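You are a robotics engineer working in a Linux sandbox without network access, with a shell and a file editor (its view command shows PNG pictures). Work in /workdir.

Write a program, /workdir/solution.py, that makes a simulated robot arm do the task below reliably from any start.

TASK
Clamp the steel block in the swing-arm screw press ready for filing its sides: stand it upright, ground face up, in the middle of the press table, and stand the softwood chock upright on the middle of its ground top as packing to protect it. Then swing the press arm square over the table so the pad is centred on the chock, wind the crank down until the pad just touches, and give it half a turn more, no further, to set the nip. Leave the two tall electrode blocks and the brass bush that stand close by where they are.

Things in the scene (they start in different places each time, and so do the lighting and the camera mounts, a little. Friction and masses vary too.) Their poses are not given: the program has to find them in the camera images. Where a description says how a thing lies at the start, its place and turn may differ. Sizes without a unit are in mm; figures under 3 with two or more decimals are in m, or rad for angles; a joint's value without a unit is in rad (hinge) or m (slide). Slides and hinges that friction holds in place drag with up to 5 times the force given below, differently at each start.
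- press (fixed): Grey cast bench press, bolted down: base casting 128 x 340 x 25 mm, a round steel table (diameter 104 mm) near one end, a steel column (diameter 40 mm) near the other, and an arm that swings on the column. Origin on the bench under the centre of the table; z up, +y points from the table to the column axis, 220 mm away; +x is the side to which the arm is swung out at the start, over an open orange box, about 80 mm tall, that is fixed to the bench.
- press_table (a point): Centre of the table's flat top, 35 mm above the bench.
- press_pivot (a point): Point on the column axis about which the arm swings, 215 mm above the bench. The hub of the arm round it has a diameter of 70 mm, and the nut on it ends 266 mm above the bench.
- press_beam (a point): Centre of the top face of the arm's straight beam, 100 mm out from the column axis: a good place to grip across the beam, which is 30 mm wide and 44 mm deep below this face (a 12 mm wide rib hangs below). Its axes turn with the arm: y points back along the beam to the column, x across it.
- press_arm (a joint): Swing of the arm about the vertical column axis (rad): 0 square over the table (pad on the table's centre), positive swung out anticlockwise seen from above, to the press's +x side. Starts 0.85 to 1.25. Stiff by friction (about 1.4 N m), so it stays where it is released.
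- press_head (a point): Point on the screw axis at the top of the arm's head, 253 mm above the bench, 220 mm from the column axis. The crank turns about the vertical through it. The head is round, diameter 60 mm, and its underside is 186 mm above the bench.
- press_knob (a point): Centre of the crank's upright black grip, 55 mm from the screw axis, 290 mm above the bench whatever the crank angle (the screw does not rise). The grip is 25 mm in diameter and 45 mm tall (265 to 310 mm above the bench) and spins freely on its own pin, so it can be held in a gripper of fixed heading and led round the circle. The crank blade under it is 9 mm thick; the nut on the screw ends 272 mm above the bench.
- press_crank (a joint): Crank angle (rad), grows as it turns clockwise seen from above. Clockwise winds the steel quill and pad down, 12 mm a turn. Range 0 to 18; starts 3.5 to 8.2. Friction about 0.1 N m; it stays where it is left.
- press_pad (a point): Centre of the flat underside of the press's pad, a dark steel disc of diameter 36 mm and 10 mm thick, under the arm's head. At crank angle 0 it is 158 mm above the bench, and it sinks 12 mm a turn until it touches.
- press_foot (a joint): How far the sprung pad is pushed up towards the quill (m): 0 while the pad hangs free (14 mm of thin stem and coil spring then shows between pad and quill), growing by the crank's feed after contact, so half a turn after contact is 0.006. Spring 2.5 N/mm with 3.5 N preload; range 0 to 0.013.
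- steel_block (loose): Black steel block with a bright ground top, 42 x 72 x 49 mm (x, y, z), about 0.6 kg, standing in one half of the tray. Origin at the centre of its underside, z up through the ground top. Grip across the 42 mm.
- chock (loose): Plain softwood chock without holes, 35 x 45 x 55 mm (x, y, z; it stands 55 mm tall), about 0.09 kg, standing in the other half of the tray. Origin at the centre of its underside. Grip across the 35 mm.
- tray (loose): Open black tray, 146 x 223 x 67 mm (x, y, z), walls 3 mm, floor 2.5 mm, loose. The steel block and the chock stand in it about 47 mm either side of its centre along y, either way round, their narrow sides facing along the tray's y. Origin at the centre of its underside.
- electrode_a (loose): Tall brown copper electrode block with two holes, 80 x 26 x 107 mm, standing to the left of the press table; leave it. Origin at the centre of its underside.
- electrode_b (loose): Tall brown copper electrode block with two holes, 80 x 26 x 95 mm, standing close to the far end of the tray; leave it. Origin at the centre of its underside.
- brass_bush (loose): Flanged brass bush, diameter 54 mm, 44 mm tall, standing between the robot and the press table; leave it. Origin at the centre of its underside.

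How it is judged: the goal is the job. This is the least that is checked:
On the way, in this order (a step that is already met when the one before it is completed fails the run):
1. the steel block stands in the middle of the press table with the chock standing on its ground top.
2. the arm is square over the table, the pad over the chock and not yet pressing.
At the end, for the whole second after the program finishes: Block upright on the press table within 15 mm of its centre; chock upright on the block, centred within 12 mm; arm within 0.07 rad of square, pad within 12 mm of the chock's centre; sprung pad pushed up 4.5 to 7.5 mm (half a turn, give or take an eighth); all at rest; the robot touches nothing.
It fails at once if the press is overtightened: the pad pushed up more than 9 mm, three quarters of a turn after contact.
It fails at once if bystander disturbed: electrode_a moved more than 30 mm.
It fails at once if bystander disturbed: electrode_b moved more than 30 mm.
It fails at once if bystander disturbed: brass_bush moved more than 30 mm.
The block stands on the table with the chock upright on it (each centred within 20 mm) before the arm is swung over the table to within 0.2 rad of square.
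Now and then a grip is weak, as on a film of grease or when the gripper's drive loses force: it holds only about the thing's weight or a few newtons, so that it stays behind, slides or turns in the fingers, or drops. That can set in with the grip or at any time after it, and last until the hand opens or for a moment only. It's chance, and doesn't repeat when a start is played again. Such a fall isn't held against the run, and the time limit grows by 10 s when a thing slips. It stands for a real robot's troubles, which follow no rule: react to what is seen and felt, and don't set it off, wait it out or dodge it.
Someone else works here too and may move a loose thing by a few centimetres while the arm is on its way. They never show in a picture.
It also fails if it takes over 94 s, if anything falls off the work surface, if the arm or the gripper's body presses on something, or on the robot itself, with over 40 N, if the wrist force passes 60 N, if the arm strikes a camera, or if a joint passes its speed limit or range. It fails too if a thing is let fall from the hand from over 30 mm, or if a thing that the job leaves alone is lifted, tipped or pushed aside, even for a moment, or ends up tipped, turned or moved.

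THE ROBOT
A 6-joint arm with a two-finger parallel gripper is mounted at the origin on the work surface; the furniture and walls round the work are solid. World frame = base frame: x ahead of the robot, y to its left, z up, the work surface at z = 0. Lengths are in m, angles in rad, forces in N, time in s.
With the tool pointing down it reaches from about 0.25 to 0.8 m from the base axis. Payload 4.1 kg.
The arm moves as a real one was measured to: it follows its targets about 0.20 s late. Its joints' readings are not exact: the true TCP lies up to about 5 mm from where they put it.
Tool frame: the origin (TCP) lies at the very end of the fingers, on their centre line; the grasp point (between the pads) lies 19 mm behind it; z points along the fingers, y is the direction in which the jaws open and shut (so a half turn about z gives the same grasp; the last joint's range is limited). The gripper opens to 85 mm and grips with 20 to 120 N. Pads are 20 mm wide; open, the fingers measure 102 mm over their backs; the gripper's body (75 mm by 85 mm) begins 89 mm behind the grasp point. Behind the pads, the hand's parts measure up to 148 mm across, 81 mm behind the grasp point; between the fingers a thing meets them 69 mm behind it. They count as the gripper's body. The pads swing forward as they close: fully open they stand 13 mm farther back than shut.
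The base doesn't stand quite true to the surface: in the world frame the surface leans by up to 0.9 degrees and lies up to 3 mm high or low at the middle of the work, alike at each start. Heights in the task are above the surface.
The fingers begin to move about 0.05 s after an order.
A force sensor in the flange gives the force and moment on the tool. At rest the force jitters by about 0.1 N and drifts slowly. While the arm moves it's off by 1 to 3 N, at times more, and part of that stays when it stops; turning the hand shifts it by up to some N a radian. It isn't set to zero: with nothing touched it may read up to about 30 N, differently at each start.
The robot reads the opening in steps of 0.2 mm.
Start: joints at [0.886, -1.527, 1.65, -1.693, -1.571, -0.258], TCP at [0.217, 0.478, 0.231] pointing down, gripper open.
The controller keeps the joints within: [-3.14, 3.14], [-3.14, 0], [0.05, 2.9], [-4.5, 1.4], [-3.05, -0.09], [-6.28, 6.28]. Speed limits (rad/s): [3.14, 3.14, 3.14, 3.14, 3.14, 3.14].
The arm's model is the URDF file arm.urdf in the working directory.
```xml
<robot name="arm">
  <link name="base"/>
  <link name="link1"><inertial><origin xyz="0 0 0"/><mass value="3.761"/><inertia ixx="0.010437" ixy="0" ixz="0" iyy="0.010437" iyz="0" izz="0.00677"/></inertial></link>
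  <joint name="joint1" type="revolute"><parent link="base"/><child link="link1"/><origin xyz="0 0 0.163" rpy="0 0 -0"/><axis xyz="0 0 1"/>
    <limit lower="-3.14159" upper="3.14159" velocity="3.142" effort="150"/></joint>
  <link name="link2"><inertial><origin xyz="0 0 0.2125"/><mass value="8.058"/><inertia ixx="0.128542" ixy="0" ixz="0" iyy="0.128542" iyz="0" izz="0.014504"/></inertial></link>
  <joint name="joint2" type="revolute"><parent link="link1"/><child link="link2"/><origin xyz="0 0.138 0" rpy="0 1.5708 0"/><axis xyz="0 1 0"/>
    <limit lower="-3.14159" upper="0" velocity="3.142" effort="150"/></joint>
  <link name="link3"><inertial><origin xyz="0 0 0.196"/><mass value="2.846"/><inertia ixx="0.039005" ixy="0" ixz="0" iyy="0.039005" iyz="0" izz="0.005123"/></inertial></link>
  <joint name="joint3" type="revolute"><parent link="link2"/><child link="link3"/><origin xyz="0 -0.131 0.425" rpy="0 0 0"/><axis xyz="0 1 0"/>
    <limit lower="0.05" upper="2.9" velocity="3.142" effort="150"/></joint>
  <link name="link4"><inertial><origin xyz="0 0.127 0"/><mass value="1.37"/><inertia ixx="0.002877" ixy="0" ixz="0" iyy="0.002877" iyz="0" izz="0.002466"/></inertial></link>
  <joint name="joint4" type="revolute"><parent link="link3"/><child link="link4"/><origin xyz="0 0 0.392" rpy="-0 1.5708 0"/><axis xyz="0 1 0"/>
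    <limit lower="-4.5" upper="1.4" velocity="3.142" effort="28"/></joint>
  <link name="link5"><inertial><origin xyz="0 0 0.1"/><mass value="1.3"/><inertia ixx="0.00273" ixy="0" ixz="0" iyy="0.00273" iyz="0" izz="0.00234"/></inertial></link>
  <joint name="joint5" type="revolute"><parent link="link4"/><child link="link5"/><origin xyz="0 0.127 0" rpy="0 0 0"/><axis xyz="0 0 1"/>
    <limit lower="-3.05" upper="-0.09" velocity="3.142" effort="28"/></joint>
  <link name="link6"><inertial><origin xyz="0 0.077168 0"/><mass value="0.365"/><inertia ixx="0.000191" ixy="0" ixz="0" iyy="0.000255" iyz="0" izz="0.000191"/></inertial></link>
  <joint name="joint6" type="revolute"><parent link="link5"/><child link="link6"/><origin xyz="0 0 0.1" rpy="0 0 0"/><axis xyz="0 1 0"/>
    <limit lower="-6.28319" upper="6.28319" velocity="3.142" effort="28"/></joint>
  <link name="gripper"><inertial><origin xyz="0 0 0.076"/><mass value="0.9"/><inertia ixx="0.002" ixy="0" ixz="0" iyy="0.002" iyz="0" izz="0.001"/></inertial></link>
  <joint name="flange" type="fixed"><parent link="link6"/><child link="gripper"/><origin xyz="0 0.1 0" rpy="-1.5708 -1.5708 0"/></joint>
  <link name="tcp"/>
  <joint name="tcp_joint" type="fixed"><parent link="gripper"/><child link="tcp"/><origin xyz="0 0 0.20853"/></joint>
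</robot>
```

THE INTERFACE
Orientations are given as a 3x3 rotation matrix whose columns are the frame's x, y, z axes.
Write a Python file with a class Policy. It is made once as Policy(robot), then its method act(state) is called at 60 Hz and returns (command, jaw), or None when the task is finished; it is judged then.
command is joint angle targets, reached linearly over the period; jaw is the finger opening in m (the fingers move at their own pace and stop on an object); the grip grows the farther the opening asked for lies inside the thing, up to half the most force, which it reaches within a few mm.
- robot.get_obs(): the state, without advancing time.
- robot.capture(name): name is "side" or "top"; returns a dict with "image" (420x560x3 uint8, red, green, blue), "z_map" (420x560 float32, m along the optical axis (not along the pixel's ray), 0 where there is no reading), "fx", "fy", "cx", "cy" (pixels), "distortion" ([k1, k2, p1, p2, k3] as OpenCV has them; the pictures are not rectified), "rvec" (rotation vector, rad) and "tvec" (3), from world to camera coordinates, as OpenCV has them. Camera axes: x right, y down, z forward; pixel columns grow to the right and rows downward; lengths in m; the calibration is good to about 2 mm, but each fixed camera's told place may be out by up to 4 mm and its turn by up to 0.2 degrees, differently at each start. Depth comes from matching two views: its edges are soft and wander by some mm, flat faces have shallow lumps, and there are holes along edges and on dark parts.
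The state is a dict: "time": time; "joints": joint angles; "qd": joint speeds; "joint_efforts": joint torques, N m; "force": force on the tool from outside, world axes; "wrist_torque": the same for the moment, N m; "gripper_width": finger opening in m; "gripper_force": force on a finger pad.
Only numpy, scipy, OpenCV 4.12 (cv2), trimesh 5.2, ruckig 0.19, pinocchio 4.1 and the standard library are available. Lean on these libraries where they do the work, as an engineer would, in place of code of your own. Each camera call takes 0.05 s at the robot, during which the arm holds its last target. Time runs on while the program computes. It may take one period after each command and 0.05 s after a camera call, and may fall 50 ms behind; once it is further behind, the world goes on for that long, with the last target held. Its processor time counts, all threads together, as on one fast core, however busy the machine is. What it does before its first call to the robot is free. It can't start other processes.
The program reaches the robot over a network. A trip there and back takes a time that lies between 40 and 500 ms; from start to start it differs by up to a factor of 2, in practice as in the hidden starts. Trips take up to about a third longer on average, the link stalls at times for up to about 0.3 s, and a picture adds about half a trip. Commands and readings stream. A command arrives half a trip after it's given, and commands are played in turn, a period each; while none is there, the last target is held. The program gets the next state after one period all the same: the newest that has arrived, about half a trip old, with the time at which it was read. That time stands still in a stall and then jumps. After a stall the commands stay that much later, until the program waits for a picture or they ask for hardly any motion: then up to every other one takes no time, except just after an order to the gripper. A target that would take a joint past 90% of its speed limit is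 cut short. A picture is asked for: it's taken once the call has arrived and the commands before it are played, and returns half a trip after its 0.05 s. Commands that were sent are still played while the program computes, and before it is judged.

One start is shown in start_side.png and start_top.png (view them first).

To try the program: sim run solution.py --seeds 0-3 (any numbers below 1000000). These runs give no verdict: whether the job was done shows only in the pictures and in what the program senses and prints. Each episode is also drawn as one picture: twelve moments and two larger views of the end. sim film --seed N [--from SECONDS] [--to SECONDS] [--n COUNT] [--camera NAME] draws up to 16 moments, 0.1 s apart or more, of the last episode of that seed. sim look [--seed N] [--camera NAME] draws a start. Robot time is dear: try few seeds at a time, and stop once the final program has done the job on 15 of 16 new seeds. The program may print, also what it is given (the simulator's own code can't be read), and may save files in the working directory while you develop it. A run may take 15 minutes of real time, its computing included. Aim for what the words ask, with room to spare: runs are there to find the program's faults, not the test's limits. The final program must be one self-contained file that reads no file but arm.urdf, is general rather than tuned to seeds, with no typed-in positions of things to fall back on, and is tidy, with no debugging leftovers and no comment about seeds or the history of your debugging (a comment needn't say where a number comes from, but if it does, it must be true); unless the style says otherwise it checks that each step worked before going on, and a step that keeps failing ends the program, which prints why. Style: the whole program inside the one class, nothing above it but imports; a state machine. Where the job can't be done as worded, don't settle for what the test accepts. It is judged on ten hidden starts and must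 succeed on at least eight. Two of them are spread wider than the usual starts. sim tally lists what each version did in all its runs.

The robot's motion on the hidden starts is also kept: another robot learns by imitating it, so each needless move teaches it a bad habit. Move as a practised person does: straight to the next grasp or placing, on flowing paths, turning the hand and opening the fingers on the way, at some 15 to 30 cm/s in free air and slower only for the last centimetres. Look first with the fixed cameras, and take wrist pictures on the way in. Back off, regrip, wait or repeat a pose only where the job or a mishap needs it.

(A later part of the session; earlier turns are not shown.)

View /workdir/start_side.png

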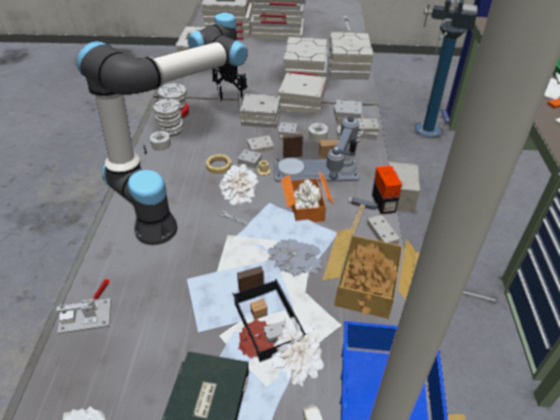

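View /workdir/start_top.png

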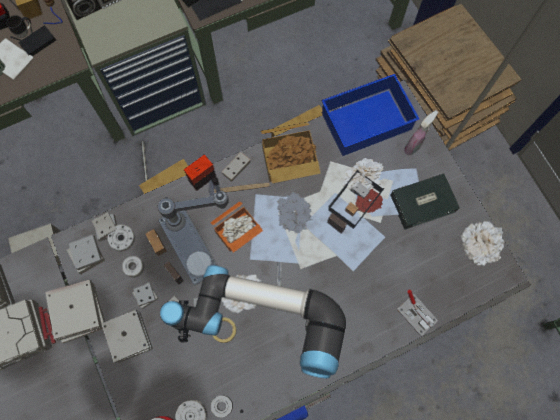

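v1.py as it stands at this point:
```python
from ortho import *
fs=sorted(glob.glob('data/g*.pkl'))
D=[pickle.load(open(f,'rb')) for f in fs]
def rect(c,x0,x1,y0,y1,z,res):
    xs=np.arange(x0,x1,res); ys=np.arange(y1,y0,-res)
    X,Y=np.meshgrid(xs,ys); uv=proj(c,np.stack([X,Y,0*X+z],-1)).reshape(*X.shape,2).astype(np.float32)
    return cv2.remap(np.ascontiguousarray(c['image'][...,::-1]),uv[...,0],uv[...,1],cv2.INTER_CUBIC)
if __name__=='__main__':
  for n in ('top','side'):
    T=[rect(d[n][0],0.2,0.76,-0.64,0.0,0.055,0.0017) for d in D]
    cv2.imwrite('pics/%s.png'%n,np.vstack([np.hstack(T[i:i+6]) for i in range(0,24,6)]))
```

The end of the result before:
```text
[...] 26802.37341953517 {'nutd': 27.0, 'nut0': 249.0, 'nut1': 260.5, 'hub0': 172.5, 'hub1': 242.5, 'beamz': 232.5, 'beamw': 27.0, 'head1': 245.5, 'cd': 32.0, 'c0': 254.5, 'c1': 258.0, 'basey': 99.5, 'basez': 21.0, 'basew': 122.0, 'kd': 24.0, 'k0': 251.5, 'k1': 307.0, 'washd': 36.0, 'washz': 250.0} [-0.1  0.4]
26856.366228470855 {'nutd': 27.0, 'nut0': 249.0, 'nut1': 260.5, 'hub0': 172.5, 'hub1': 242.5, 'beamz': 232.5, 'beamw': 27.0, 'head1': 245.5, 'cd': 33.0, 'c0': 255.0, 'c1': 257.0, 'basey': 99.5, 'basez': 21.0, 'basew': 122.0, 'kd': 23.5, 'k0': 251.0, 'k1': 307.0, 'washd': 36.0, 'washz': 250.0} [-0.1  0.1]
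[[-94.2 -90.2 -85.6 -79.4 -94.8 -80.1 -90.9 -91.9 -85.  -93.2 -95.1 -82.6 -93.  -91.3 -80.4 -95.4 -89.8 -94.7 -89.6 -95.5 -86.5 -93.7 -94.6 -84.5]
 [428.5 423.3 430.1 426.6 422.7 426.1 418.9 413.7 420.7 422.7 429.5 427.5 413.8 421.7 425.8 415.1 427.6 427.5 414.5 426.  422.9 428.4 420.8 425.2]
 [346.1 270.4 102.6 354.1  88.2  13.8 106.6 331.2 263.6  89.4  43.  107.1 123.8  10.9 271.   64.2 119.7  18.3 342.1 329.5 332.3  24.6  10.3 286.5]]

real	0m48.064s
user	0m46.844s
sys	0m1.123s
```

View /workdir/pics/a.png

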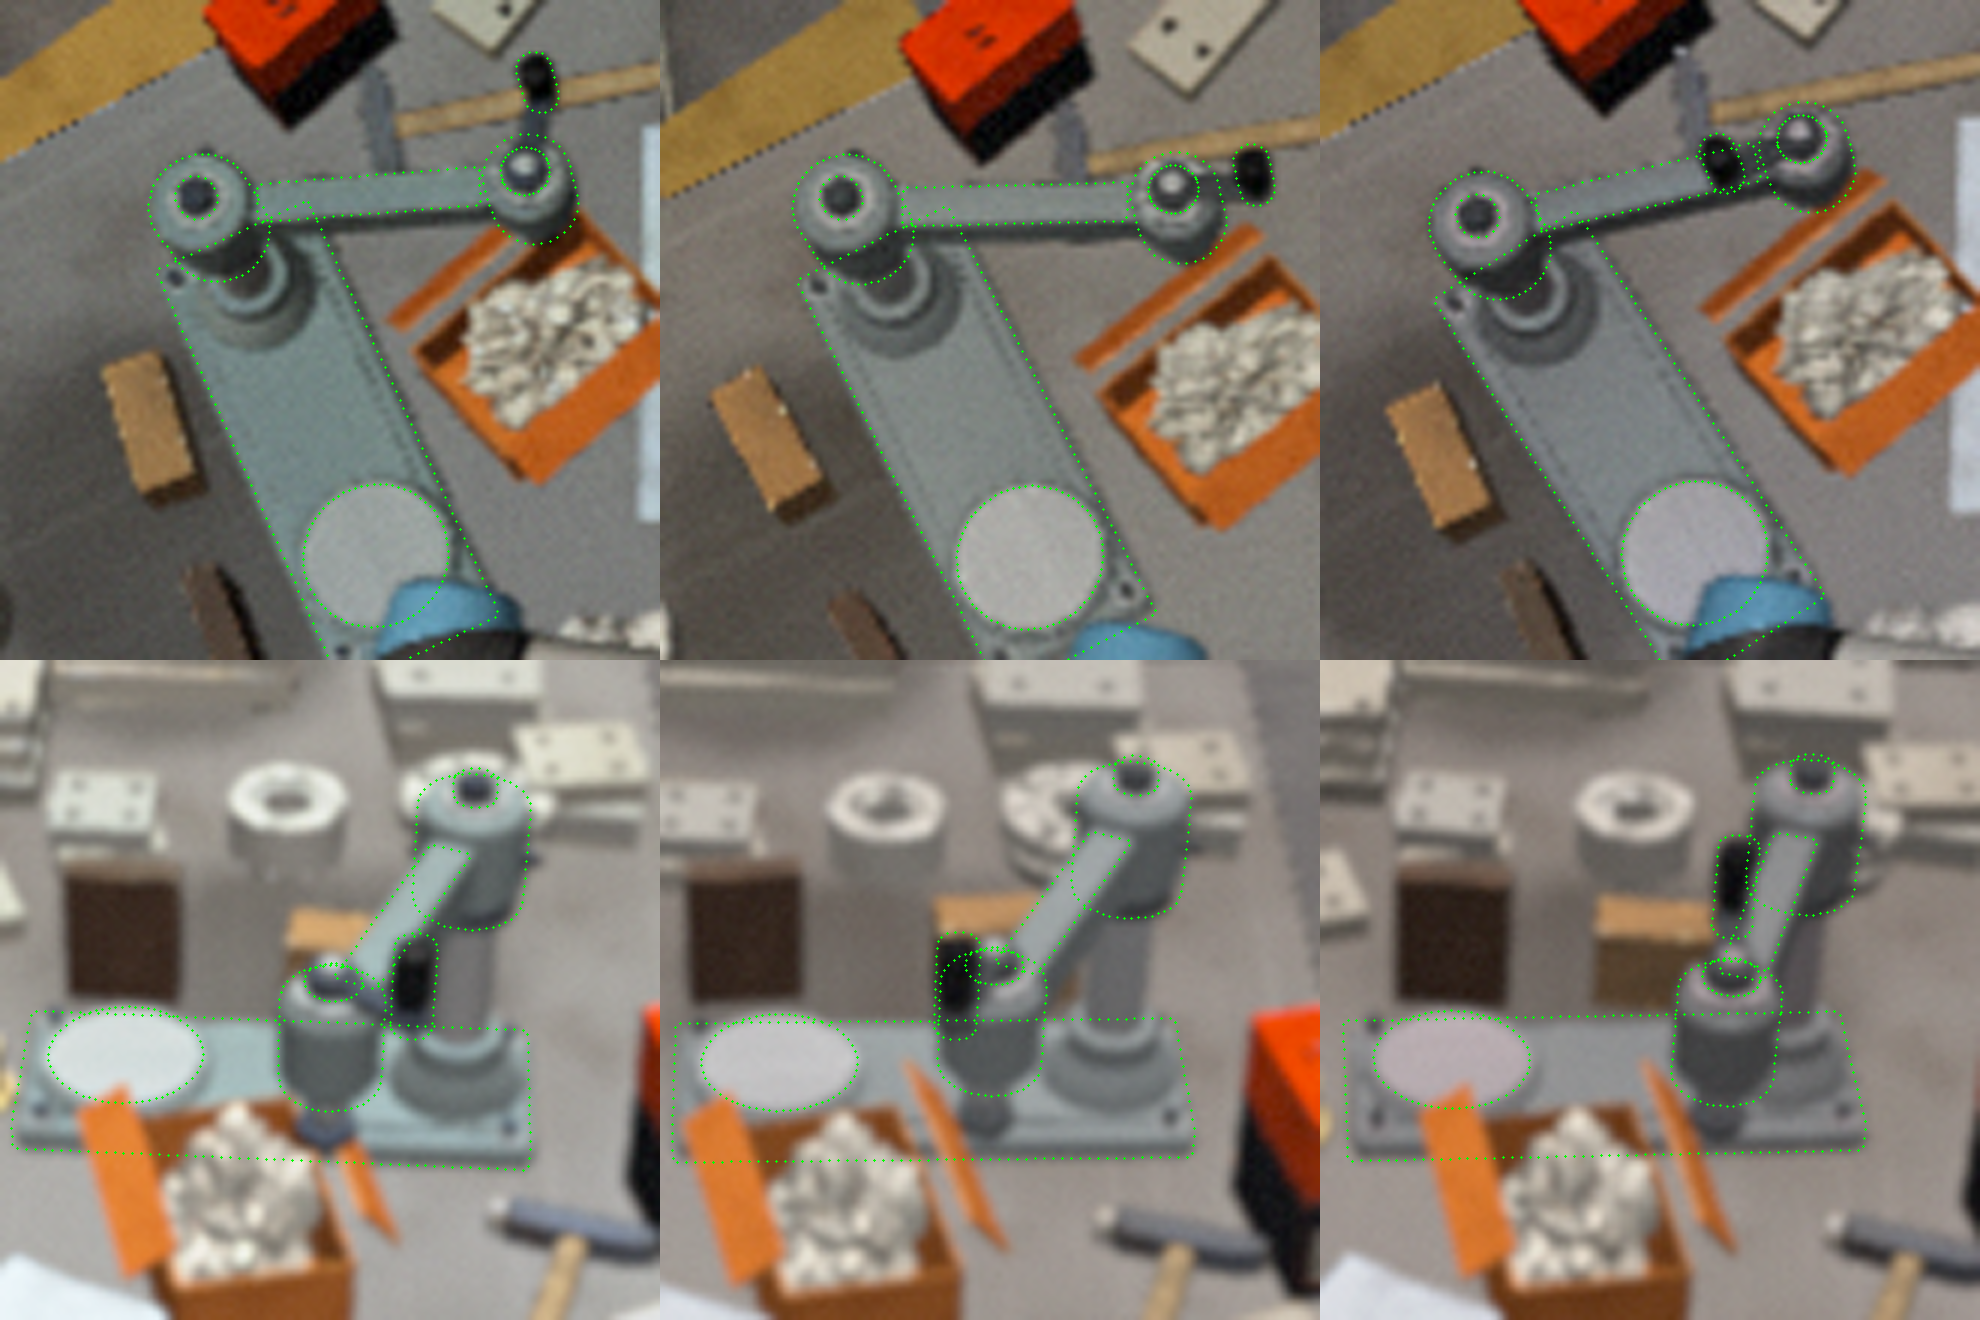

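```bash
cd /workdir; cat > solution.py <<'E'
import collections

import cv2
import numpy as np
import pinocchio as pin
import ruckig
from scipy.spatial.transform import Rotation


class Policy:
    """Stacks the block and the chock in the screw press, swings the arm over and sets the nip.

    A state machine: each state is a generator that yields once per control period and
    returns the name of the next state. All places are in the bench frame (z = 0 on the
    surface). A thing's pose is (x, y, z, yaw); the hand's is (x, y, z, yaw, tilt), with yaw
    the direction of the jaws and tilt the turn about that direction.
    """

    DT = 1 / 60
    MAX_TRIES = 4

    # How the robot stands to the bench, measured from depth pictures of the bare surface.
    BENCH = pin.SE3(Rotation.from_rotvec([0.0048, -0.004, 0]).as_matrix(), np.array([0, 0, 0.001]))

    SIZE = {"block": (0.042, 0.072, 0.049), "chock": (0.035, 0.045, 0.055)}
    TRAY_FLOOR, TABLE_TOP = 0.0025, 0.035
    ARM, CRANK, PAD_HOME, PITCH = 0.220, 0.055, 0.158, 0.012
    CRANK_MIDDLE = (3.5 + 8.2) / 2
    CRANK_TOUCH = (PAD_HOME - TABLE_TOP - SIZE["block"][2] - SIZE["chock"][2]) / PITCH * 2 * np.pi
    CRANK_NIP = CRANK_TOUCH + np.pi

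    FAST, SLOW, CREEP = 0.28, 0.07, 0.008
    CRUISE_Z = 0.16
    BEAM_RADIUS, BEAM_Z, BEAM_TILT = 0.167, 0.206, 0.7
    KNOB_Z, ABOVE_KNOB_Z = 0.282, 0.340

    # What is expected on the inner side of an outline.
    DARKER, DIFFERENT, BRIGHTER, WOOD = -1, 0, 1, 2

    def __init__(self, robot):
        cv2.setNumThreads(1)
        self.robot = robot
        self.model = pin.buildModelFromUrdf("arm.urdf")
        self.data = self.model.createData()
        self.tcp = self.model.getFrameId("tcp")
        self.forces = collections.deque(maxlen=4)
        self.tries = collections.Counter()
        self.skew = {}
        self.pose = {}
        self.thing = "block"
        self.hand_error = np.zeros(2)
        self.q = None
        self.state = "survey"
        self.running = self.survey()

    def act(self, state):
        self.obs = state
        self.forces.append(state["force"])
        if self.q is None:
            self.q = np.array(state["joints"], float)
            self.jaw = 0.085
            self.hand = self.hand_at(self.q)
        while True:
            try:
                next(self.running)
                return self.solve(self.hand), self.jaw
            except StopIteration as finished:
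                self.state = finished.value
                if self.state == "end":
                    return None
                self.running = getattr(self, self.state)()

    def retry(self, state, why):
        """The state to go on with after a failed step, or the end if it keeps failing."""
        self.tries[why] += 1
        if self.tries[why] >= self.MAX_TRIES:
            print(f"Giving up: {why}.")
            return "end"
        print(f"Trying again: {why}.")
        return state

    # ------------------------------------------------------------------ states

    def survey(self):
        views = self.look()
        yield
        if not self.find_press(views):
            return self.retry("survey", "the press is not seen")
        if not self.find_tray(views):
            return self.retry("survey", "the tray with the chock is not seen")
        return "reach"

    def reach(self):
        """Bring the open hand over the thing, and look whether it is still where it was."""
        grasp, opening = self.plan_grasp()
        yield from self.travel(self.at_height(grasp, 0.125), opening)
        yield from self.settle()
        views = self.look()
        self.track(views)
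        if self.thing == "chock":
            if not self.is_placed(views, "block"):
                return "end"
        return "grasp"

    def grasp(self):
        grasp, self.jaw = self.plan_grasp()
        width = self.SIZE[self.thing][0]
        yield from self.glide([self.at_height(grasp, 0.095), grasp], slow=0.025, blend=0.02)
        yield from self.settle(0.003)
        yield from self.grip(width - 0.008)
        if abs(self.obs["gripper_width"] - width) > 0.004:
            print("missed", self.obs["gripper_width"])
            return "end"
        self.hang = grasp[2] - self.pose[self.thing][2]
        self.opening = width + 0.022
        return "carry"

    def carry(self):
        seat = self.seat()
        yaw = self.nearest(self.press_yaw, self.hand[3] + self.bearing(seat) - self.bearing(self.hand))
        above = np.array([*(seat[:2] - self.hand_error), seat[2] + self.hang + 0.025, yaw, 0])
        yield from self.travel(above, self.jaw)
        yield from self.settle()
        return "set_down"

    def set_down(self):
        seat = self.seat()
        view = self.look("side")["side"]
        held = np.array([*(self.hand[:2] + self.hand_error), self.hand[2] - self.hang, self.press_yaw])
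        seen, score = self.fit([self.aligned(view, "press")], self.shape(self.thing), held, 0.018, 0)
        off = seen - held
        print("in hand", off * 1e3, score)
        along = np.array([-np.sin(self.hand[3]), np.cos(self.hand[3])])
        goal = self.hand.copy()
        goal[:2] -= along * (off[:2] @ along)
        goal[2] = seat[2] + self.hang
        tare = self.force()
        path = [self.at_height(goal, goal[2] + 0.010), self.at_height(goal, goal[2] - 0.008)]
        touched = yield from self.glide(path, speed=self.SLOW, slow=0.012, slow_speed=self.CREEP, blend=0.006,
                                        until=lambda: (self.force() - tare)[2] > 5)
        print("touch", touched, (self.measured()[2] - goal[2]) * 1e3)
        self.hand[2] = self.measured()[2]
        self.put_at = self.hand[:2].copy()
        yield from self.release(self.opening)
        if self.thing == "block":
            self.pose["block"] = np.array([*seat, self.press_yaw])
            self.thing = "chock"
            return "reach"
        self.pose["chock"] = np.array([*seat, self.press_yaw])
        return "reach_beam"

    def reach_beam(self):
        grip = self.beam_grip(self.swung)
        above = self.backed_off(grip, 0.085)
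        beside = above + [*(-0.07 * self.unit(self.press_yaw + self.swung)), 0.02, 0, 0]
        yield from self.glide([self.at_height(self.hand, 0.24), beside, above], jaw=0.062)
        yield from self.settle()
        views = self.look()
        if not self.is_placed(views, "chock"):
            return "end"
        return "swing"

    def swing(self):
        yield from self.glide([self.beam_grip(self.swung)], slow=0.02)
        yield from self.settle()
        tare = self.force()
        yield from self.grip(0.028)
        start, give = self.swung, np.zeros(2)
        for s in self.profile(start * self.BEAM_RADIUS, 0.10, 0.015, 0.03, 0.25):
            angle = start - s / self.BEAM_RADIUS
            outward = self.unit(self.bearing(self.measured()[:2] - self.column))
            push = self.force() - tare
            give += np.array([push[:2] @ outward, push[2]]) * 0.0002 * self.DT
            self.hand = self.beam_grip(angle) + [*(give[0] * outward), give[1], 0, 0]
            yield
        yield from self.settle()
        print("swing give", give * 1e3)
        self.swung = 0.0
        yield from self.release(0.055)
        return "reach_knob"

    def reach_knob(self):
        back = self.backed_off(self.hand, 0.085)
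        above = np.array([*self.knob_at(self.crank), self.ABOVE_KNOB_Z, self.hand[3], 0])
        over = np.array([*back[:2], self.ABOVE_KNOB_Z + 0.015, self.hand[3], self.hand[4] / 3])
        yield from self.glide([back, over, above], blend=0.03, jaw=0.055)
        yield from self.settle()
        self.track_press(self.look())
        return "wind"

    def wind(self):
        knob = np.array([*self.knob_at(self.crank), self.KNOB_Z, self.hand[3], 0])
        yield from self.glide([self.at_height(knob, 0.32), knob], slow=0.02, blend=0.01)
        yield from self.settle()
        tare = self.force()
        yield from self.grip(0.018)
        start, give = self.crank, np.zeros(2)
        for s in self.profile((self.CRANK_NIP - start) * self.CRANK, 0.12, np.pi / 2 * self.CRANK, 0.08, 0.3):
            outward = self.unit(self.bearing(self.measured()[:2] - self.head() + self.hand_error - give))
            give += outward * ((self.force() - tare)[:2] @ outward) * 0.0003 * self.DT
            self.hand[:2] = self.knob_at(start + s / self.CRANK) + give
            yield
        yield from self.settle()
        print("wind give", give * 1e3)
        self.crank = self.CRANK_NIP
        yield from self.release(0.055)
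        return "inspect"

    def inspect(self):
        yield from self.glide([self.at_height(self.hand, self.ABOVE_KNOB_Z + 0.02)])
        yield from self.settle()
        views = self.look()
        self.track_press(views)
        self.is_placed(views, "chock")
        return "end"

    # ------------------------------------------------------------------ geometry of the job

    @staticmethod
    def unit(angle):
        return np.array([np.cos(angle), np.sin(angle)])

    @staticmethod
    def bearing(point):
        return np.arctan2(point[1], point[0])

    @staticmethod
    def nearest(angle, to, period=np.pi):
        return angle + period * np.round((to - angle) / period)

    @staticmethod
    def at_height(pose, z):
        return np.array([*pose[:2], z, *pose[3:]])

    def backed_off(self, hand, distance):
        return hand - [*(self.attitude(hand)[:, 2] * distance), 0, 0]

    def seat(self):
        if self.thing == "block":
            return np.array([*self.table, self.TABLE_TOP])
        return np.array([*(self.table + self.pose["block"][:2]) / 2, self.TABLE_TOP + self.SIZE["block"][2]])

    def head(self):
        return self.column + self.ARM * self.unit(self.press_yaw + self.swung - np.pi / 2)

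    def knob_at(self, crank):
        """Where the hand goes to hold the knob. At crank angle 0 the crank points along the arm's x."""
        return self.head() + self.CRANK * self.unit(self.press_yaw + self.swung - crank) - self.hand_error

    def beam_grip(self, angle):
        """The hand leans towards the column, to hold the beam far out yet keep clear of the knob."""
        across = self.press_yaw + angle
        yaw = self.nearest(across, self.hand[3])
        place = self.column + self.BEAM_RADIUS * self.unit(across - np.pi / 2) - self.hand_error
        return np.array([*place, self.BEAM_Z, yaw, -self.BEAM_TILT * np.cos(yaw - across)])

    def plan_grasp(self):
        x, y, z, yaw = self.pose[self.thing]
        width, _, height = self.SIZE[self.thing]
        yaw = self.nearest(yaw, self.hand[3] + self.bearing((x, y)) - self.bearing(self.hand))
        return np.array([x, y, z + height - 0.025, yaw, 0]), width + 0.022

    # ------------------------------------------------------------------ motion

    def attitude(self, hand):
        c, s = self.unit(hand[3])
        return np.array([[-s, c, 0], [c, s, 0], [0, 0, -1]]) @ pin.exp3(np.array([0, hand[4], 0]))

    def hand_at(self, q):
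        pin.framesForwardKinematics(self.model, self.data, q)
        tool = self.BENCH.actInv(self.data.oMf[self.tcp])
        return np.array([*tool.translation, self.bearing(tool.rotation[:, 1]), 0])

    def measured(self):
        return self.hand_at(np.asarray(self.obs["joints"], float))[:3]

    def force(self):
        return np.mean(self.forces, axis=0)

    def solve(self, hand):
        goal = self.BENCH * pin.SE3(self.attitude(hand), hand[:3].copy())
        for _ in range(2):
            jacobian = pin.computeFrameJacobian(self.model, self.data, self.q, self.tcp)
            error = pin.log6(self.data.oMf[self.tcp].actInv(goal)).vector
            self.q = self.q + np.linalg.solve(jacobian, error)
        return self.q

    def profile(self, length, speed, slow=0.0, slow_speed=SLOW, acceleration=0.8):
        """Distances along a path, one per period, with the last `slow` metres taken slowly."""
        slow = min(slow, length)
        legs = [(length - slow, speed, slow_speed), (length, slow_speed, 0)] if slow else [(length, speed, 0)]
        plan, trajectory = ruckig.InputParameter(1), ruckig.Trajectory(1)
        plan.current_position = plan.current_velocity = plan.current_acceleration = [0]
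        plan.max_acceleration, plan.max_jerk = [acceleration], [8 * acceleration]
        t, distances = self.DT, []
        for end, top_speed, end_speed in legs:
            if end - plan.current_position[0] < 1e-5:
                continue
            end_speed = min(end_speed, np.sqrt(acceleration * end) / 3)
            plan.target_position, plan.target_velocity, plan.max_velocity = [end], [end_speed], [top_speed]
            ruckig.Ruckig(1).calculate(plan, trajectory)
            while t < trajectory.duration:
                distances.append(trajectory.at_time(t)[0][0])
                t += self.DT
            t -= trajectory.duration
            plan.current_position, plan.current_velocity = [end], [end_speed]
        return distances + [length]

    def glide(self, waypoints, speed=FAST, slow=0.0, slow_speed=SLOW, blend=0.05, jaw=None, until=None):
        """Move through the waypoints with rounded corners. True if `until` cut the move short."""
        metric = np.array([1, 1, 1, 0.18, 0.18])
        corners = [self.hand.copy()]
        for point in waypoints:
            if np.linalg.norm((point - corners[-1]) * metric) > 1e-4:
                corners.append(point)
        path, u = [corners[0]], np.linspace(0, 1, 25)[:, None]
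        for a, b, c in zip(corners, corners[1:], corners[2:]):
            enter, leave = (b + (p - b) * min(0.5, blend / np.linalg.norm((p - b) * metric)) for p in (a, c))
            path.extend((1 - u) ** 2 * enter + 2 * u * (1 - u) * b + u ** 2 * leave)
        path = np.array(path + [corners[-1]])
        along = np.r_[0, np.cumsum(np.linalg.norm(np.diff(path, axis=0) * metric, axis=1))]
        for s in self.profile(along[-1], speed, slow, slow_speed):
            if until and until():
                return True
            self.hand = np.array([np.interp(s, along, column) for column in path.T])
            if jaw is not None and s > along[-1] / 2:
                self.jaw = jaw
            yield
        return False

    def travel(self, goal, jaw, until=None):
        """Up, across (round the head of the press if it is in the way) and down to the goal."""
        start = self.at_height(self.hand, max(self.hand[2], self.CRUISE_Z))
        end = self.at_height(goal, max(goal[2], self.CRUISE_Z))
        path = [start, end, goal]
        line, head = (end - start)[:2], self.head()
        share = (head - start[:2]) @ line / max(line @ line, 1e-9)
        if 0.05 < share < 0.95:
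            via = start + share * (end - start)
            inward = self.unit(self.bearing(line) + np.pi / 2)
            inward *= -np.sign(inward @ head)
            if (via[:2] - head) @ inward < 0.17:
                via[:2] = head + 0.18 * inward
                path.insert(1, via)
        return (yield from self.glide(path, jaw=jaw, until=until))

    def settle(self, within=0.001):
        for _ in range(60):
            if np.linalg.norm(self.measured() - self.hand[:3]) < within:
                return
            yield

    def grip(self, jaw):
        """Close until the fingers have stopped on something, or have shut as far as asked."""
        self.jaw, widths = jaw, collections.deque(maxlen=6)
        for _ in range(90):
            yield
            widths.append(self.obs["gripper_width"])
            stopped = len(widths) == widths.maxlen and np.ptp(widths) < 0.0005
            if stopped and (self.obs["gripper_force"] > 2 or widths[-1] < jaw + 0.001):
                return

    def release(self, jaw):
        self.jaw, held = jaw, self.obs["gripper_width"]
        for _ in range(60):
            yield
            if self.obs["gripper_width"] > min(held + 0.006, jaw - 0.002):
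                return

    # ------------------------------------------------------------------ pictures and outlines

    def look(self, *names):
        return {name: self.prepare(name, self.robot.capture(name)) for name in names or ("top", "side")}

    def prepare(self, name, shot):
        lab = cv2.cvtColor(shot["image"].astype(np.float32) / 255, cv2.COLOR_RGB2Lab)
        lab = cv2.GaussianBlur(lab, (0, 0), 0.5)
        chroma, hue = cv2.cartToPolar(lab[..., 1].copy(), lab[..., 2].copy(), angleInDegrees=True)
        colour = np.dstack([lab, chroma * np.exp(-((hue - 68) / 22) ** 2)])
        camera = pin.SE3(cv2.Rodrigues(np.array(shot["rvec"], float))[0], np.array(shot["tvec"], float)) * self.BENCH
        return {"name": name, "colour": colour, "depth": shot["z_map"],
                "fine": cv2.resize(colour, None, fx=2, fy=2, interpolation=cv2.INTER_CUBIC),
                "R": camera.rotation.copy(), "t": camera.translation.copy(),
                "K": np.array([[shot["fx"], 0, shot["cx"]], [0, shot["fy"], shot["cy"]], [0, 0, 1]]),
                "distortion": np.array(shot["distortion"], float)}

    def aligned(self, view, site):
        """The view, shifted so that both cameras agree on places near the site."""
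        return {**view, "t": view["t"] + view["R"][:, :2] @ self.skew[site][view["name"]]}

    def clear_views(self, views, site, point):
        """The aligned views in which the robot does not hide the point."""
        clear = []
        for view in views.values():
            u, v = np.round(self.project(view, point)[0]).astype(int)
            depth = view["depth"][max(v - 8, 0):v + 9, max(u - 8, 0):u + 9]
            behind = depth > (view["R"] @ point + view["t"])[2] - 0.15
            if view["name"] == "side" or behind.sum() > 0.9 * max(np.count_nonzero(depth), depth.size / 2):
                clear.append(self.aligned(view, site))
        return clear

    @staticmethod
    def project(view, points):
        points = np.reshape(points, (-1, 3)) @ view["R"].T + view["t"]
        return cv2.projectPoints(points, np.zeros(3), np.zeros(3), view["K"], view["distortion"])[0][:, 0]

    @staticmethod
    def cloud(view):
        rows, columns = np.nonzero(view["depth"] > 0)
        pixels = np.column_stack([columns, rows]).astype(np.float32)
        rays = cv2.undistortPoints(pixels[:, None], view["K"], view["distortion"])[:, 0]
        return (np.column_stack([rays, np.ones(len(rays))]) * view["depth"][rows, columns, None] - view["t"]) @ view["R"]

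    @staticmethod
    def box(sx, sy, heights, y=0.0):
        return np.array([[a * sx / 2, y + b * sy / 2, z] for a in (-1, 1) for b in (-1, 1) for z in heights])

    @staticmethod
    def cylinder(diameter, heights, x=0.0, y=0.0, sides=16):
        angles = np.arange(sides) * 2 * np.pi / sides
        return np.array([[x + diameter / 2 * np.cos(a), y + diameter / 2 * np.sin(a), z] for a in angles for z in heights])

    def placed(self, points, pose):
        c, s = self.unit(pose[3])
        return points @ np.array([[c, s, 0], [-s, c, 0], [0, 0, 1]]) + pose[:3]

    def shape(self, name, base=0.0):
        """A thing as convex parts: (corners, what is expected inside the outline, weight)."""
        if name == "tray":
            return [(np.vstack([self.box(0.142, 0.216, [0.067]), self.box(0.138, 0.212, [0.012])]), self.DARKER, 1)]
        if name == "electrode":
            return [(self.box(0.080, 0.026, [0.095]), self.DIFFERENT, 0.5),
                    (self.box(0.080, 0.026, [0.010, 0.095]), self.DARKER, 1)]
        if name == "table":
            return [(self.cylinder(0.104, [self.TABLE_TOP], sides=24), self.BRIGHTER, 1)]
        if name == "knob":
            return [(self.cylinder(0.024, [0.254, 0.307]), self.DARKER, 1)]
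        if name == "arm":
            return [(self.cylinder(0.027, [0.249, 0.261]), self.DARKER, 2),
                    (self.cylinder(0.070, [0.173, 0.243]), self.DIFFERENT, 0.5),
                    (self.box(0.027, 0.150, [0.233], -0.112), self.BRIGHTER, 1),
                    (self.cylinder(0.060, [0.186, 0.246], 0, -self.ARM), self.DIFFERENT, 0.5),
                    (self.cylinder(0.032, [0.256], 0, -self.ARM), self.DARKER, 1)]
        sx, sy, sz = self.SIZE[name]
        top, body = self.box(sx, sy, [sz]), self.box(sx, sy, [base, sz])
        if name == "chock":
            return [(top, self.DIFFERENT, 0.5), (top, self.WOOD, 0.5), (body, self.WOOD, 1), (body, self.DIFFERENT, 0.3)]
        holes = [(self.cylinder(0.008, [sz], 0, y, 8), self.DARKER, 3) for y in (-0.018, 0.018)]
        return [(top, self.DIFFERENT, 0.7), (body, self.DIFFERENT, 0.5), (body, self.DARKER, 0.3)] + holes

    def outline(self, view, parts, pose):
        """Samples round each part's outline in the picture: (u, v, outward normal, kind, weight)."""
        pixels = self.project(view, self.placed(np.vstack([part[0] for part in parts]), pose))
        sides, first = [], 0
        for corners, kind, weight in parts:
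            hull = cv2.convexHull(pixels[first:first + len(corners)].astype(np.float32))[:, 0]
            sides.append(np.column_stack([hull, np.roll(hull, -1, 0) - hull, np.tile([kind, weight], (len(hull), 1))]))
            first += len(corners)
        sides = np.vstack(sides)
        length = np.hypot(sides[:, 2], sides[:, 3]) + 1e-9
        count = np.ceil(length / 1.5).astype(int)
        share = (np.arange(count.sum()) - np.repeat(np.cumsum(count) - count, count) + 0.5) / np.repeat(count, count)
        u, v, du, dv, kind, weight, length, count = np.repeat(np.column_stack([sides, length, count]), count, 0).T
        return np.column_stack([u + du * share, v + dv * share, dv / length, -du / length, kind, weight * length / count])

    def match(self, view, parts, pose, moves=np.zeros((1, 3))):
        """How well the picture's edges bear out the parts at the pose, for each small move of them."""
        outline = self.outline(view, parts, pose).astype(np.float32)
        middle = self.placed(parts[0][0].mean(0), pose)
        pixels = self.project(view, np.vstack([middle, middle + moves])).astype(np.float32)
        places = (outline[None, :, :2] + (pixels[1:] - pixels[0])[:, None]) * 2 + 0.5
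        inner, outer = (cv2.remap(view["fine"], places + side * outline[:, 2:4], None, cv2.INTER_LINEAR,
                                  borderMode=cv2.BORDER_REPLICATE) for side in (-1.6, 1.6))
        step, kind = inner - outer, outline[:, 4]
        contrast = np.where(kind == self.WOOD, step[..., 3], step[..., 0] * kind)
        plain = step[:, kind == self.DIFFERENT]
        contrast[:, kind == self.DIFFERENT] = np.sqrt(plain[..., 0] ** 2 + plain[..., 1] ** 2 + plain[..., 2] ** 2)
        return np.arcsinh(contrast / 5) @ outline[:, 5] / outline[:, 5].sum()

    def fit(self, views, parts, pose, reach, turn, turn_step=0.1):
        """The best pose within reach (m; one figure, or x and y of the pose) and turn (rad), and its score."""
        pose = np.array(pose, float)
        for step, angle_step in ((0.003, turn_step), (0.001, turn_step / 3), (0.0003, turn_step / 9)):
            nx, ny = np.round(np.broadcast_to(reach, 2) / step).astype(int)
            moves = self.placed(np.mgrid[-nx:nx + 1, -ny:ny + 1, :1].reshape(3, -1).T * step, [0, 0, 0, pose[3]])
            turns = np.arange(-round(turn / angle_step), round(turn / angle_step) + 1) * angle_step
            scores = np.array([np.mean([self.match(view, parts, pose + [0, 0, 0, a], moves) for view in views], axis=0)
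                               for a in turns])
            i, j = np.unravel_index(scores.argmax(), scores.shape)
            pose += [*moves[j], turns[i]]
            reach, turn = step * 0.8, min(turn, angle_step * 0.6)
        return pose, float(scores.max())

    # ------------------------------------------------------------------ finding things

    @staticmethod
    def bench_grid():
        """The robot's reach, in 5 mm cells."""
        return np.meshgrid(np.arange(0.1, 0.95, 0.005), np.arange(-0.75, 0.75, 0.005))

    def best_stencil(self, evidence, stencil):
        """The pose on the bench grid at which the stencil, a function of x and y, fits best."""
        grid_x, grid_y = self.bench_grid()
        x, y = np.meshgrid(*[np.arange(-36, 37) * 0.005] * 2)
        found = []
        for yaw in np.arange(0, np.pi, 0.07):
            c, s = self.unit(yaw)
            kernel = stencil(x * c + y * s, y * c - x * s).astype(np.float32)
            _, peak, _, (i, j) = cv2.minMaxLoc(cv2.filter2D(evidence, -1, kernel, borderType=cv2.BORDER_CONSTANT))
            found.append((peak / kernel[kernel > 0].sum(), grid_x[j, i], grid_y[j, i], 0, yaw))
        return np.array(max(found)[1:])

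    def find_press(self, views):
        grid_x, grid_y = self.bench_grid()
        raised = np.zeros(grid_x.shape, np.float32)
        for view in views.values():
            points = self.cloud(view)
            x, y, _ = points[abs(points[:, 2] - 0.24) < 0.05].T
            span = [(grid.min() - 0.0025, grid.max() + 0.0025) for grid in (grid_y, grid_x)]
            raised += np.histogram2d(y, x, grid_x.shape, span)[0] > 0

        def dumbbell(x, y):
            distance = np.minimum(np.hypot(x, abs(y) - self.ARM / 2) - 0.03, np.maximum(abs(x) - 0.015, abs(y) - self.ARM / 2))
            return np.select([distance < 0, distance < 0.03], [1, -0.5])

        middle, arm, table = self.best_stencil(raised, dumbbell), self.shape("arm"), self.shape("table")
        options = []
        for yaw in (middle[3], middle[3] + np.pi):
            column = [*(middle[:2] + self.ARM / 2 * self.unit(yaw + np.pi / 2)), 0, yaw]
            column, arm_score = self.fit([views["top"]], arm, column, 0.03, 0.16, 0.04)
            square = column[3] - np.arange(0.5, 1.6, 0.01)
            ring = column[:3] + self.ARM * np.column_stack([*self.unit(square - np.pi / 2), 0 * square])
            scores = self.match(views["top"], table, np.r_[ring[55], 0], ring - ring[55])
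            options.append((arm_score + scores.max(), column, np.r_[ring[scores.argmax()], 0]))
        _, column, centre = max(options, key=lambda option: option[0])

        centres, columns, scores = {}, {}, []
        for name, view in views.items():
            centres[name], table_score = self.fit([view], table, centre, 0.021, 0)
            columns[name], arm_score = self.fit([view], arm, column + centres[name] - centre, 0.006, 0.02, 0.02)
            scores += [table_score, arm_score]
        centre, column = (np.mean(list(poses.values()), axis=0) for poses in (centres, columns))
        self.skew["press"] = {name: (centres[name] - centre + columns[name] - column)[:2] / 2 for name in views}
        self.table, self.column = centre[:2], column[:2]
        self.press_yaw = self.bearing(self.column - self.table) - np.pi / 2
        self.swung = self.nearest(column[3] - self.press_yaw, 0, 2 * np.pi)
        self.crank = self.find_crank([self.aligned(view, "press") for view in views.values()], self.CRANK_MIDDLE)
        print("press", self.table, self.press_yaw, self.swung, self.crank, np.round(scores, 2), np.linalg.norm(self.column - self.table))
        return min(scores) > 0.4 and abs(np.linalg.norm(self.column - self.table) - self.ARM) < 0.006

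    def find_crank(self, views, expected):
        """The crank angle, within half a turn of the expected one."""
        cranks = expected + np.arange(-np.pi, np.pi, 0.02)
        ring = self.CRANK * np.column_stack([*self.unit(self.press_yaw + self.swung - cranks), 0 * cranks])
        scores = sum(self.match(view, self.shape("knob"), np.r_[self.head(), 0, 0], ring) for view in views)
        return cranks[scores.argmax()]

    def track_press(self, views):
        views = self.clear_views(views, "press", np.r_[self.head(), 0.25])
        angles = self.swung + np.arange(-0.3, 0.3, 0.005)
        arm = self.shape("arm")
        scores = [sum(self.match(view, arm, np.r_[self.column, 0, self.press_yaw + a])[0] for view in views) for a in angles]
        self.swung = angles[np.argmax(scores)]
        crank = self.find_crank(views, self.crank)
        print("track press", len(views), self.swung, max(scores), crank - self.crank)
        self.crank = crank

    def find_tray(self, views):
        grid_x, grid_y = self.bench_grid()
        rim = np.stack([grid_x, grid_y, np.full_like(grid_x, 0.055)], axis=-1)
        dark = 0
        for view in views.values():
            light, a, b, _ = cv2.split(view["colour"])
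            around = cv2.morphologyEx(light, cv2.MORPH_CLOSE, np.ones((15, 15)))
            black = np.clip((around - light) / (around + 10) / 0.6, 0, 1) * np.clip(1.5 - np.hypot(a, b) / 20, 0, 1)
            pixels = self.project(view, rim).reshape(*grid_x.shape, 2).astype(np.float32)
            dark = dark + cv2.remap(black, pixels, None, cv2.INTER_LINEAR)
        rough = self.best_stencil(dark, lambda x, y: np.exp(-(np.maximum(abs(x) - 0.070, abs(y) - 0.108) / 0.005) ** 2))
        fits = {name: self.fit([view], self.shape("tray"), rough, 0.018, 0.09, 0.03) for name, view in views.items()}
        tray = self.pose["tray"] = np.mean([pose for pose, _ in fits.values()], axis=0)
        self.skew["tray"] = {name: (pose - tray)[:2] for name, (pose, _) in fits.items()}
        views = [self.aligned(view, "tray") for view in views.values()]

        def beside(distance, z, turn):
            return tray + [*(distance * self.unit(tray[3] + np.pi / 2)), z, turn]

        halves = [beside(distance, self.TRAY_FLOOR, np.pi / 2) for distance in (0.047, -0.047)]
        chocks = [self.fit(views, self.shape("chock", 0.008), half, (0.012, 0.021), 0.3) for half in halves]
        which = int(chocks[1][1] > chocks[0][1])
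        self.pose["chock"], chock_score = chocks[which]
        block, block_score = self.fit(views, self.shape("block", 0.008), halves[1 - which], (0.009, 0.018), 0.2)
        self.pose["block"] = block
        ends = [self.fit(views, self.shape("electrode"), beside(distance, 0, 0), (0.045, 0.018), 0.3) for distance in (0.14, -0.14)]
        self.pose["electrode"], e = max(ends, key=lambda end: end[1])
        rel = lambda p: np.round(np.r_[self.placed(p[:3] - tray[:3], [0, 0, 0, -tray[3]])[:2] * 1e3, (p[3] - tray[3]) * 57.3], 1)
        print("tray", np.round(tray, 3), np.round([f[1] for f in fits.values()] + [chocks[0][1], chocks[1][1], block_score, ends[0][1], ends[1][1]], 2), rel(self.pose["chock"]), rel(block), rel(self.pose["electrode"]))
        return min(score for _, score in fits.values()) > 0.8 and chock_score > 0.5

    def track(self, views):
        pose = self.pose[self.thing]
        views = self.clear_views(views, "tray", pose[:3] + [0, 0, 0.05])
        shape = self.shape(self.thing, 0.008)
        near, near_score = self.fit(views, shape, pose, 0.003, 0)
        far, far_score = self.fit(views, shape, pose, 0.051, 0.4)
        print("track", len(views), (near - pose) * 1e3, near_score, (far - pose) * 1e3, far_score)
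        if far_score > near_score + 0.25:
            self.pose[self.thing] = far

    def is_placed(self, views, name):
        pose = self.pose[name]
        views = self.clear_views(views, "press", pose[:3] + [0, 0, 0.05])
        seen, score = self.fit(views, self.shape(name), pose, 0.021, 0.2)
        print("placed", name, len(views), (seen[:2] - self.table) * 1e3, score, "vs hand", (seen[:2] - self.put_at) * 1e3)
        self.pose[name] = seen
        if name == "block":
            across = self.unit(self.press_yaw)
            self.hand_error = across * ((seen[:2] - self.put_at) @ across)
        return True
E
cat > tail.py <<'E'

import pickle, time, os
np.set_printoptions(precision=3, suppress=True, linewidth=200)
Base = Policy
class Policy(Base):
    def __init__(s, robot):
        s.log=[]; s.shots=[]; s.last=None
        class R:
            def capture(_, n):
                c=robot.capture(n); s.shots.append((s.obs['time'], s.state, n, c, s.hand.copy())); return c
            def get_obs(_): return robot.get_obs()
        s.file='/workdir/logs/%d_%d.pkl'%(time.time(),os.getpid()); print('LOG',s.file)
        super().__init__(R())
    def save(s): pickle.dump((s.log,s.shots),open(s.file,'wb'))
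    def act(s, st):
        try: r=super().act(st)
        except Exception: s.save(); raise
        s.log.append((s.state, st, s.hand.copy(), s.jaw, s.measured()))
        if s.state!=s.last: print('%.2f'%st['time'], s.state); s.last=s.state
        if r is None: s.save()
        return r
E
mkdir -p logs; cat > off.py <<'E'
import sys,time,pickle,glob,numpy as np
np.set_printoptions(precision=3, suppress=True, linewidth=200)
from solution import Policy
for f in sorted(glob.glob('data/g*.pkl')):
    d=pickle.load(open(f,'rb'))
    class R:
        def capture(s,n): return d[n][0]
    p=Policy(R()); t=time.process_time(); v=p.look(); a=p.find_press(v); t1=time.process_time(); b=p.find_tray(v); print('   ',a,b,round(t1-t,2),round(time.process_time()-t1,2))
q=d['state']['joints']; p.q=q.copy(); h=p.hand_at(q); print(h, p.solve(h)-q)
p.hand=h; p.swung=1.; g=p.beam_grip(1.); print(g,p.attitude(g)[:,2],p.head()-p.column)
E
export OMP_NUM_THREADS=1 OPENBLAS_NUM_THREADS=1; python3 off.py
```

```text
press [0.466 0.337] -1.645291994917442 1.1992548968832049 6.52840734641021 [1.36 1.58 1.86 1.63] 0.2200439162409441
tray [ 0.438 -0.361  0.     1.383] [2.6  1.79 1.73 0.45 1.3  1.7  0.61] [-7.4 48.2 95.7] [ -1.7 -43.   86.8] [-13.3 139.6   3.2]
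    True True 0.45 0.33
press [0.497 0.335] -1.581938034364311 1.1081231585522957 7.828407346410211 [1.9  1.68 1.72 1.37] 0.22058030470227444
tray [ 0.453 -0.236  0.     1.828] [2.73 2.47 0.67 1.88 1.33 0.54 1.7 ] [  8.1 -49.2  84.9] [-6.4 45.3 93.2] [  10.8 -144.9   -5.1]
    True True 0.34 0.33
press [0.455 0.322] -1.5017200679457394 1.2345718588003907 4.488407346410208 [1.5  1.38 1.57 1.45] 0.21914798181614553
tray [ 0.52  -0.38   0.     0.282] [2.41 1.83 1.76 0.4  0.7  1.63 0.62] [ 5.4 46.7 91.3] [ 17.6 -45.   87.5] [ 13.  133.3   0.6]
    True True 0.33 0.33
press [0.481 0.321] -1.3896693601445227 1.1680767065547295 6.38840734641021 [1.82 1.42 1.57 1.41] 0.2196474601766715
tray [ 0.521 -0.199  0.     2.872] [2.55 2.08 0.48 1.72 1.39 2.11 0.69] [ -4.  -43.7  90. ] [ 1.7 47.6 90.6] [ 29.  140.3   0.6]
    True True 0.3 0.31
press [0.477 0.343] -1.659205380373487 1.0998349490059152 4.748407346410208 [1.2  1.48 1.55 1.46] 0.22044194399332773
tray [ 0.466 -0.378  0.     2.518] [2.53 1.49 1.45 0.38 1.3  1.01 1.62] [ 2.3 46.7 87.5] [ -8.3 -49.3  88.1] [   7.3 -139.9    5.7]
    True True 0.35 0.36
press [0.498 0.337] -1.400969282072337 1.158265517371433 6.04840734641021 [1.7  1.38 1.74 1.44] 0.219996929056918
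tray [ 0.467 -0.235  0.     2.748] [2.36 2.14 1.39 0.42 1.14 1.44 0.48] [-11.2  45.8  93.2] [-11.3 -43.7  90. ] [ -9.  138.7   1.3]
    True True 0.39 0.31
press [0.49  0.359] -1.588058432306626 1.0331324453835 4.428407346410208 [1.69 1.15 1.76 1.35] 0.22023766459628075
tray [ 0.522 -0.339  0.     0.19 ] [2.51 1.81 0.47 1.39 1.38 0.89 1.41] [ 10.3 -47.   91.9] [ 1.7 44.4 86.8] [  18.7 -134.7   -1.3]
    True True 0.4 0.44
press [0.48  0.365] -1.6074076129985189 0.9458149594087262 6.78840734641021 [1.4  1.52 1.66 0.96] 0.22027459540277505
tray [ 0.452 -0.228  0.     2.097] [2.54 2.36 0.47 1.61 1.48 2.03 0.62] [ -5.  -48.   91.3] [ 7.3 48.7 88.7] [  4.  139.6  -5.1]
    True True 0.35 0.42
press [0.464 0.334] -1.488890061619123 1.0617418524737738 7.948407346410211 [1.62 1.47 1.89 1.13] 0.21981394211017924
tray [ 0.435 -0.339  0.     1.415] [2.7  1.86 0.49 1.58 1.58 2.07 0.67] [-11.7 -47.3  95.7] [ 9.3 48.6 86.2] [ -0.7 143.2   4.5]
    True True 0.3 0.3
press [0.488 0.335] -1.62841372414564 1.0990432927780684 4.728407346410208 [1.82 1.35 1.53 1.25] 0.22042998824757157
tray [ 0.464 -0.286  0.     0.748] [1.97 1.71 0.46 1.81 1.28 1.6  0.74] [  1.4 -44.9  93.8] [-1.7 52.4 88.1] [ 12.  131.3   1.9]
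    True True 0.29 0.31
press [0.45  0.343] -1.66086491433382 1.210383371855138 5.528407346410209 [1.71 1.51 1.83 1.17] 0.22105954387702306
tray [ 0.366 -0.341  0.     1.108] [2.54 1.88 0.59 1.68 1.46 1.45 0.88] [  1.3 -49.1  94.5] [10.7 49.4 89.4] [-12.7 140.1  -5.1]
    True True 0.31 0.34
press [0.462 0.345] -1.4365032166632086 1.1726883408511934 4.408407346410208 [1.26 1.32 1.75 1.49] 0.22056964663332707
tray [ 0.39  -0.307  0.     0.813] [2.12 1.91 0.45 1.52 1.51 0.92 1.4 ] [  9.7 -48.3  91.9] [11.4 42.4 86.2] [  14.  -136.3   -1.9]
    True True 0.35 0.34
press [0.462 0.368] -1.6248485021124837 0.943255848522691 4.128407346410208 [1.61 1.56 2.01 1.43] 0.21946295579263414
tray [ 0.43  -0.401  0.     2.985] [2.66 2.12 1.52 0.43 1.44 0.69 2.04] [ 9.3 48.7 92.6] [ -9.3 -53.3  90.6] [   9.  -142.7    2.5]
    True True 0.32 0.35
press [0.451 0.341] -1.5913622065572512 1.0731028863007914 6.088407346410209 [1.51 1.58 1.78 1.39] 0.22142537003964724
tray [ 0.369 -0.244  0.     2.823] [2.67 2.45 1.5  0.45 1.5  0.75 1.88] [ 9.7 49.4 89.4] [ -9.4 -52.6  93.8] [  13. -136.    0.]
    True True 0.3 0.31
press [0.477 0.352] -1.4055367060725426 1.1539440524827498 7.848407346410211 [1.73 1.55 1.61 1.42] 0.2199930245396531
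tray [ 0.424 -0.3    0.     2.133] [2.7  2.06 1.84 0.57 1.47 0.68 1.57] [-3.7 44.  89.4] [  0.3 -51.1  86.2] [  17.4 -146.8    3.8]
    True True 0.3 0.33
press [0.485 0.349] -1.666478003337065 0.9648853497472718 5.168407346410209 [1.82 1.43 1.95 1.24] 0.21926654088734113
tray [ 0.355 -0.337  0.     1.112] [2.25 1.86 1.43 0.5  1.46 0.83 1.29] [-2.5 43.4 95.1] [  0.9 -52.2  93.8] [ -17.7 -129.7    0. ]
    True True 0.36 0.33
press [0.478 0.334] -1.5663748131830757 1.1758932707043943 4.188407346410208 [1.62 1.55 1.82 1.49] 0.2193328808525045
tray [ 0.366 -0.288  0.     2.537] [2.67 2.28 1.54 0.48 1.52 0.67 2.16] [ 7.6 48.3 91.3] [ 10.7 -50.3  91.3] [ -10.4 -133.6    0.6]
    True True 0.31 0.35
press [0.472 0.367] -1.649702033875399 1.179220491396717 5.96840734641021 [1.76 1.38 1.75 1.28] 0.21988262861696478
tray [ 0.454 -0.376  0.     1.515] [2.54 1.76 1.53 0.49 1.08 0.88 1.72] [ 0.4 46.  95.7] [  5.8 -48.7  82.4] [ -11.6 -141.4   -5.1]
    True True 0.31 0.31
press [0.489 0.321] -1.5641875122490805 0.9514837475481777 6.60840734641021 [1.28 1.48 1.53 1.3 ] 0.21988212337286978
tray [ 0.485 -0.317  0.     2.615] [2.24 1.68 1.41 0.44 1.41 0.83 1.06] [11.3 46.1 84.3] [ -4.3 -44.4  91.3] [ -21.3 -137.     0. ]
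    True True 0.3 0.31
press [0.456 0.361] -1.671865947311916 1.1502732937221243 6.78840734641021 [1.51 1.49 1.72 1.19] 0.2210599494412562
tray [ 0.372 -0.237  0.     1.917] [2.88 2.69 1.99 0.68 1.36 2.34 0.86] [-7.6 43.8 86.8] [ -8.8 -45.   84.3] [ 17.3 140.    2.5]
    True True 0.3 0.32
press [0.463 0.331] -1.512486283913524 1.1053380747681762 6.78840734641021 [1.59 1.37 1.58 1.28] 0.21912158943224092
tray [ 0.413 -0.238  0.     2.552] [2.52 2.14 1.71 0.48 1.11 1.58 0.69] [ 4.3 47.6 89.4] [ -5.6 -47.   88.1] [-14.6 134.3  -1.3]
    True True 0.31 0.32
press [0.481 0.346] -1.6360712042551444 1.1933674395542413 5.868407346410209 [1.9  1.41 2.   1.41] 0.2204145249260875
tray [ 0.438 -0.348  0.     0.972] [2.4  1.59 1.92 0.59 1.33 0.98 1.24] [11.  48.7 89.4] [ -4.3 -48.3  90. ] [ -16.7 -140.     1.3]
    True True 0.3 0.3
press [0.491 0.35 ] -1.6508146662024124 1.06033312372373 6.1084073464102095 [1.33 1.3  1.53 1.31] 0.22013086553646855
tray [ 0.413 -0.168  0.     2.84 ] [2.58 2.41 0.38 1.5  1.28 1.   2.05] [-12.3 -46.3  90. ] [-11.6  47.   90.6] [   8.3 -141.     2.5]
    True True 0.4 0.35
press [0.468 0.328] -1.4747448010547561 1.1364854807982976 7.568407346410211 [1.35 1.6  1.51 1.29] 0.22030908395262433
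tray [ 0.39  -0.254  0.     2.688] [2.63 2.15 1.4  0.42 1.35 0.58 1.67] [-0.3 51.3 91.3] [ 10.7 -48.8  86.2] [  -9.9 -138.6   -5.7]
    True True 0.32 0.31
[ 0.218  0.479  0.227 -0.427  0.   ] [ 0.    -0.009  0.013 -0.017 -0.     0.   ]
[ 0.611  0.2    0.206 -0.475 -0.7  ] [-0.294 -0.573 -0.765] [-0.101 -0.196]
```

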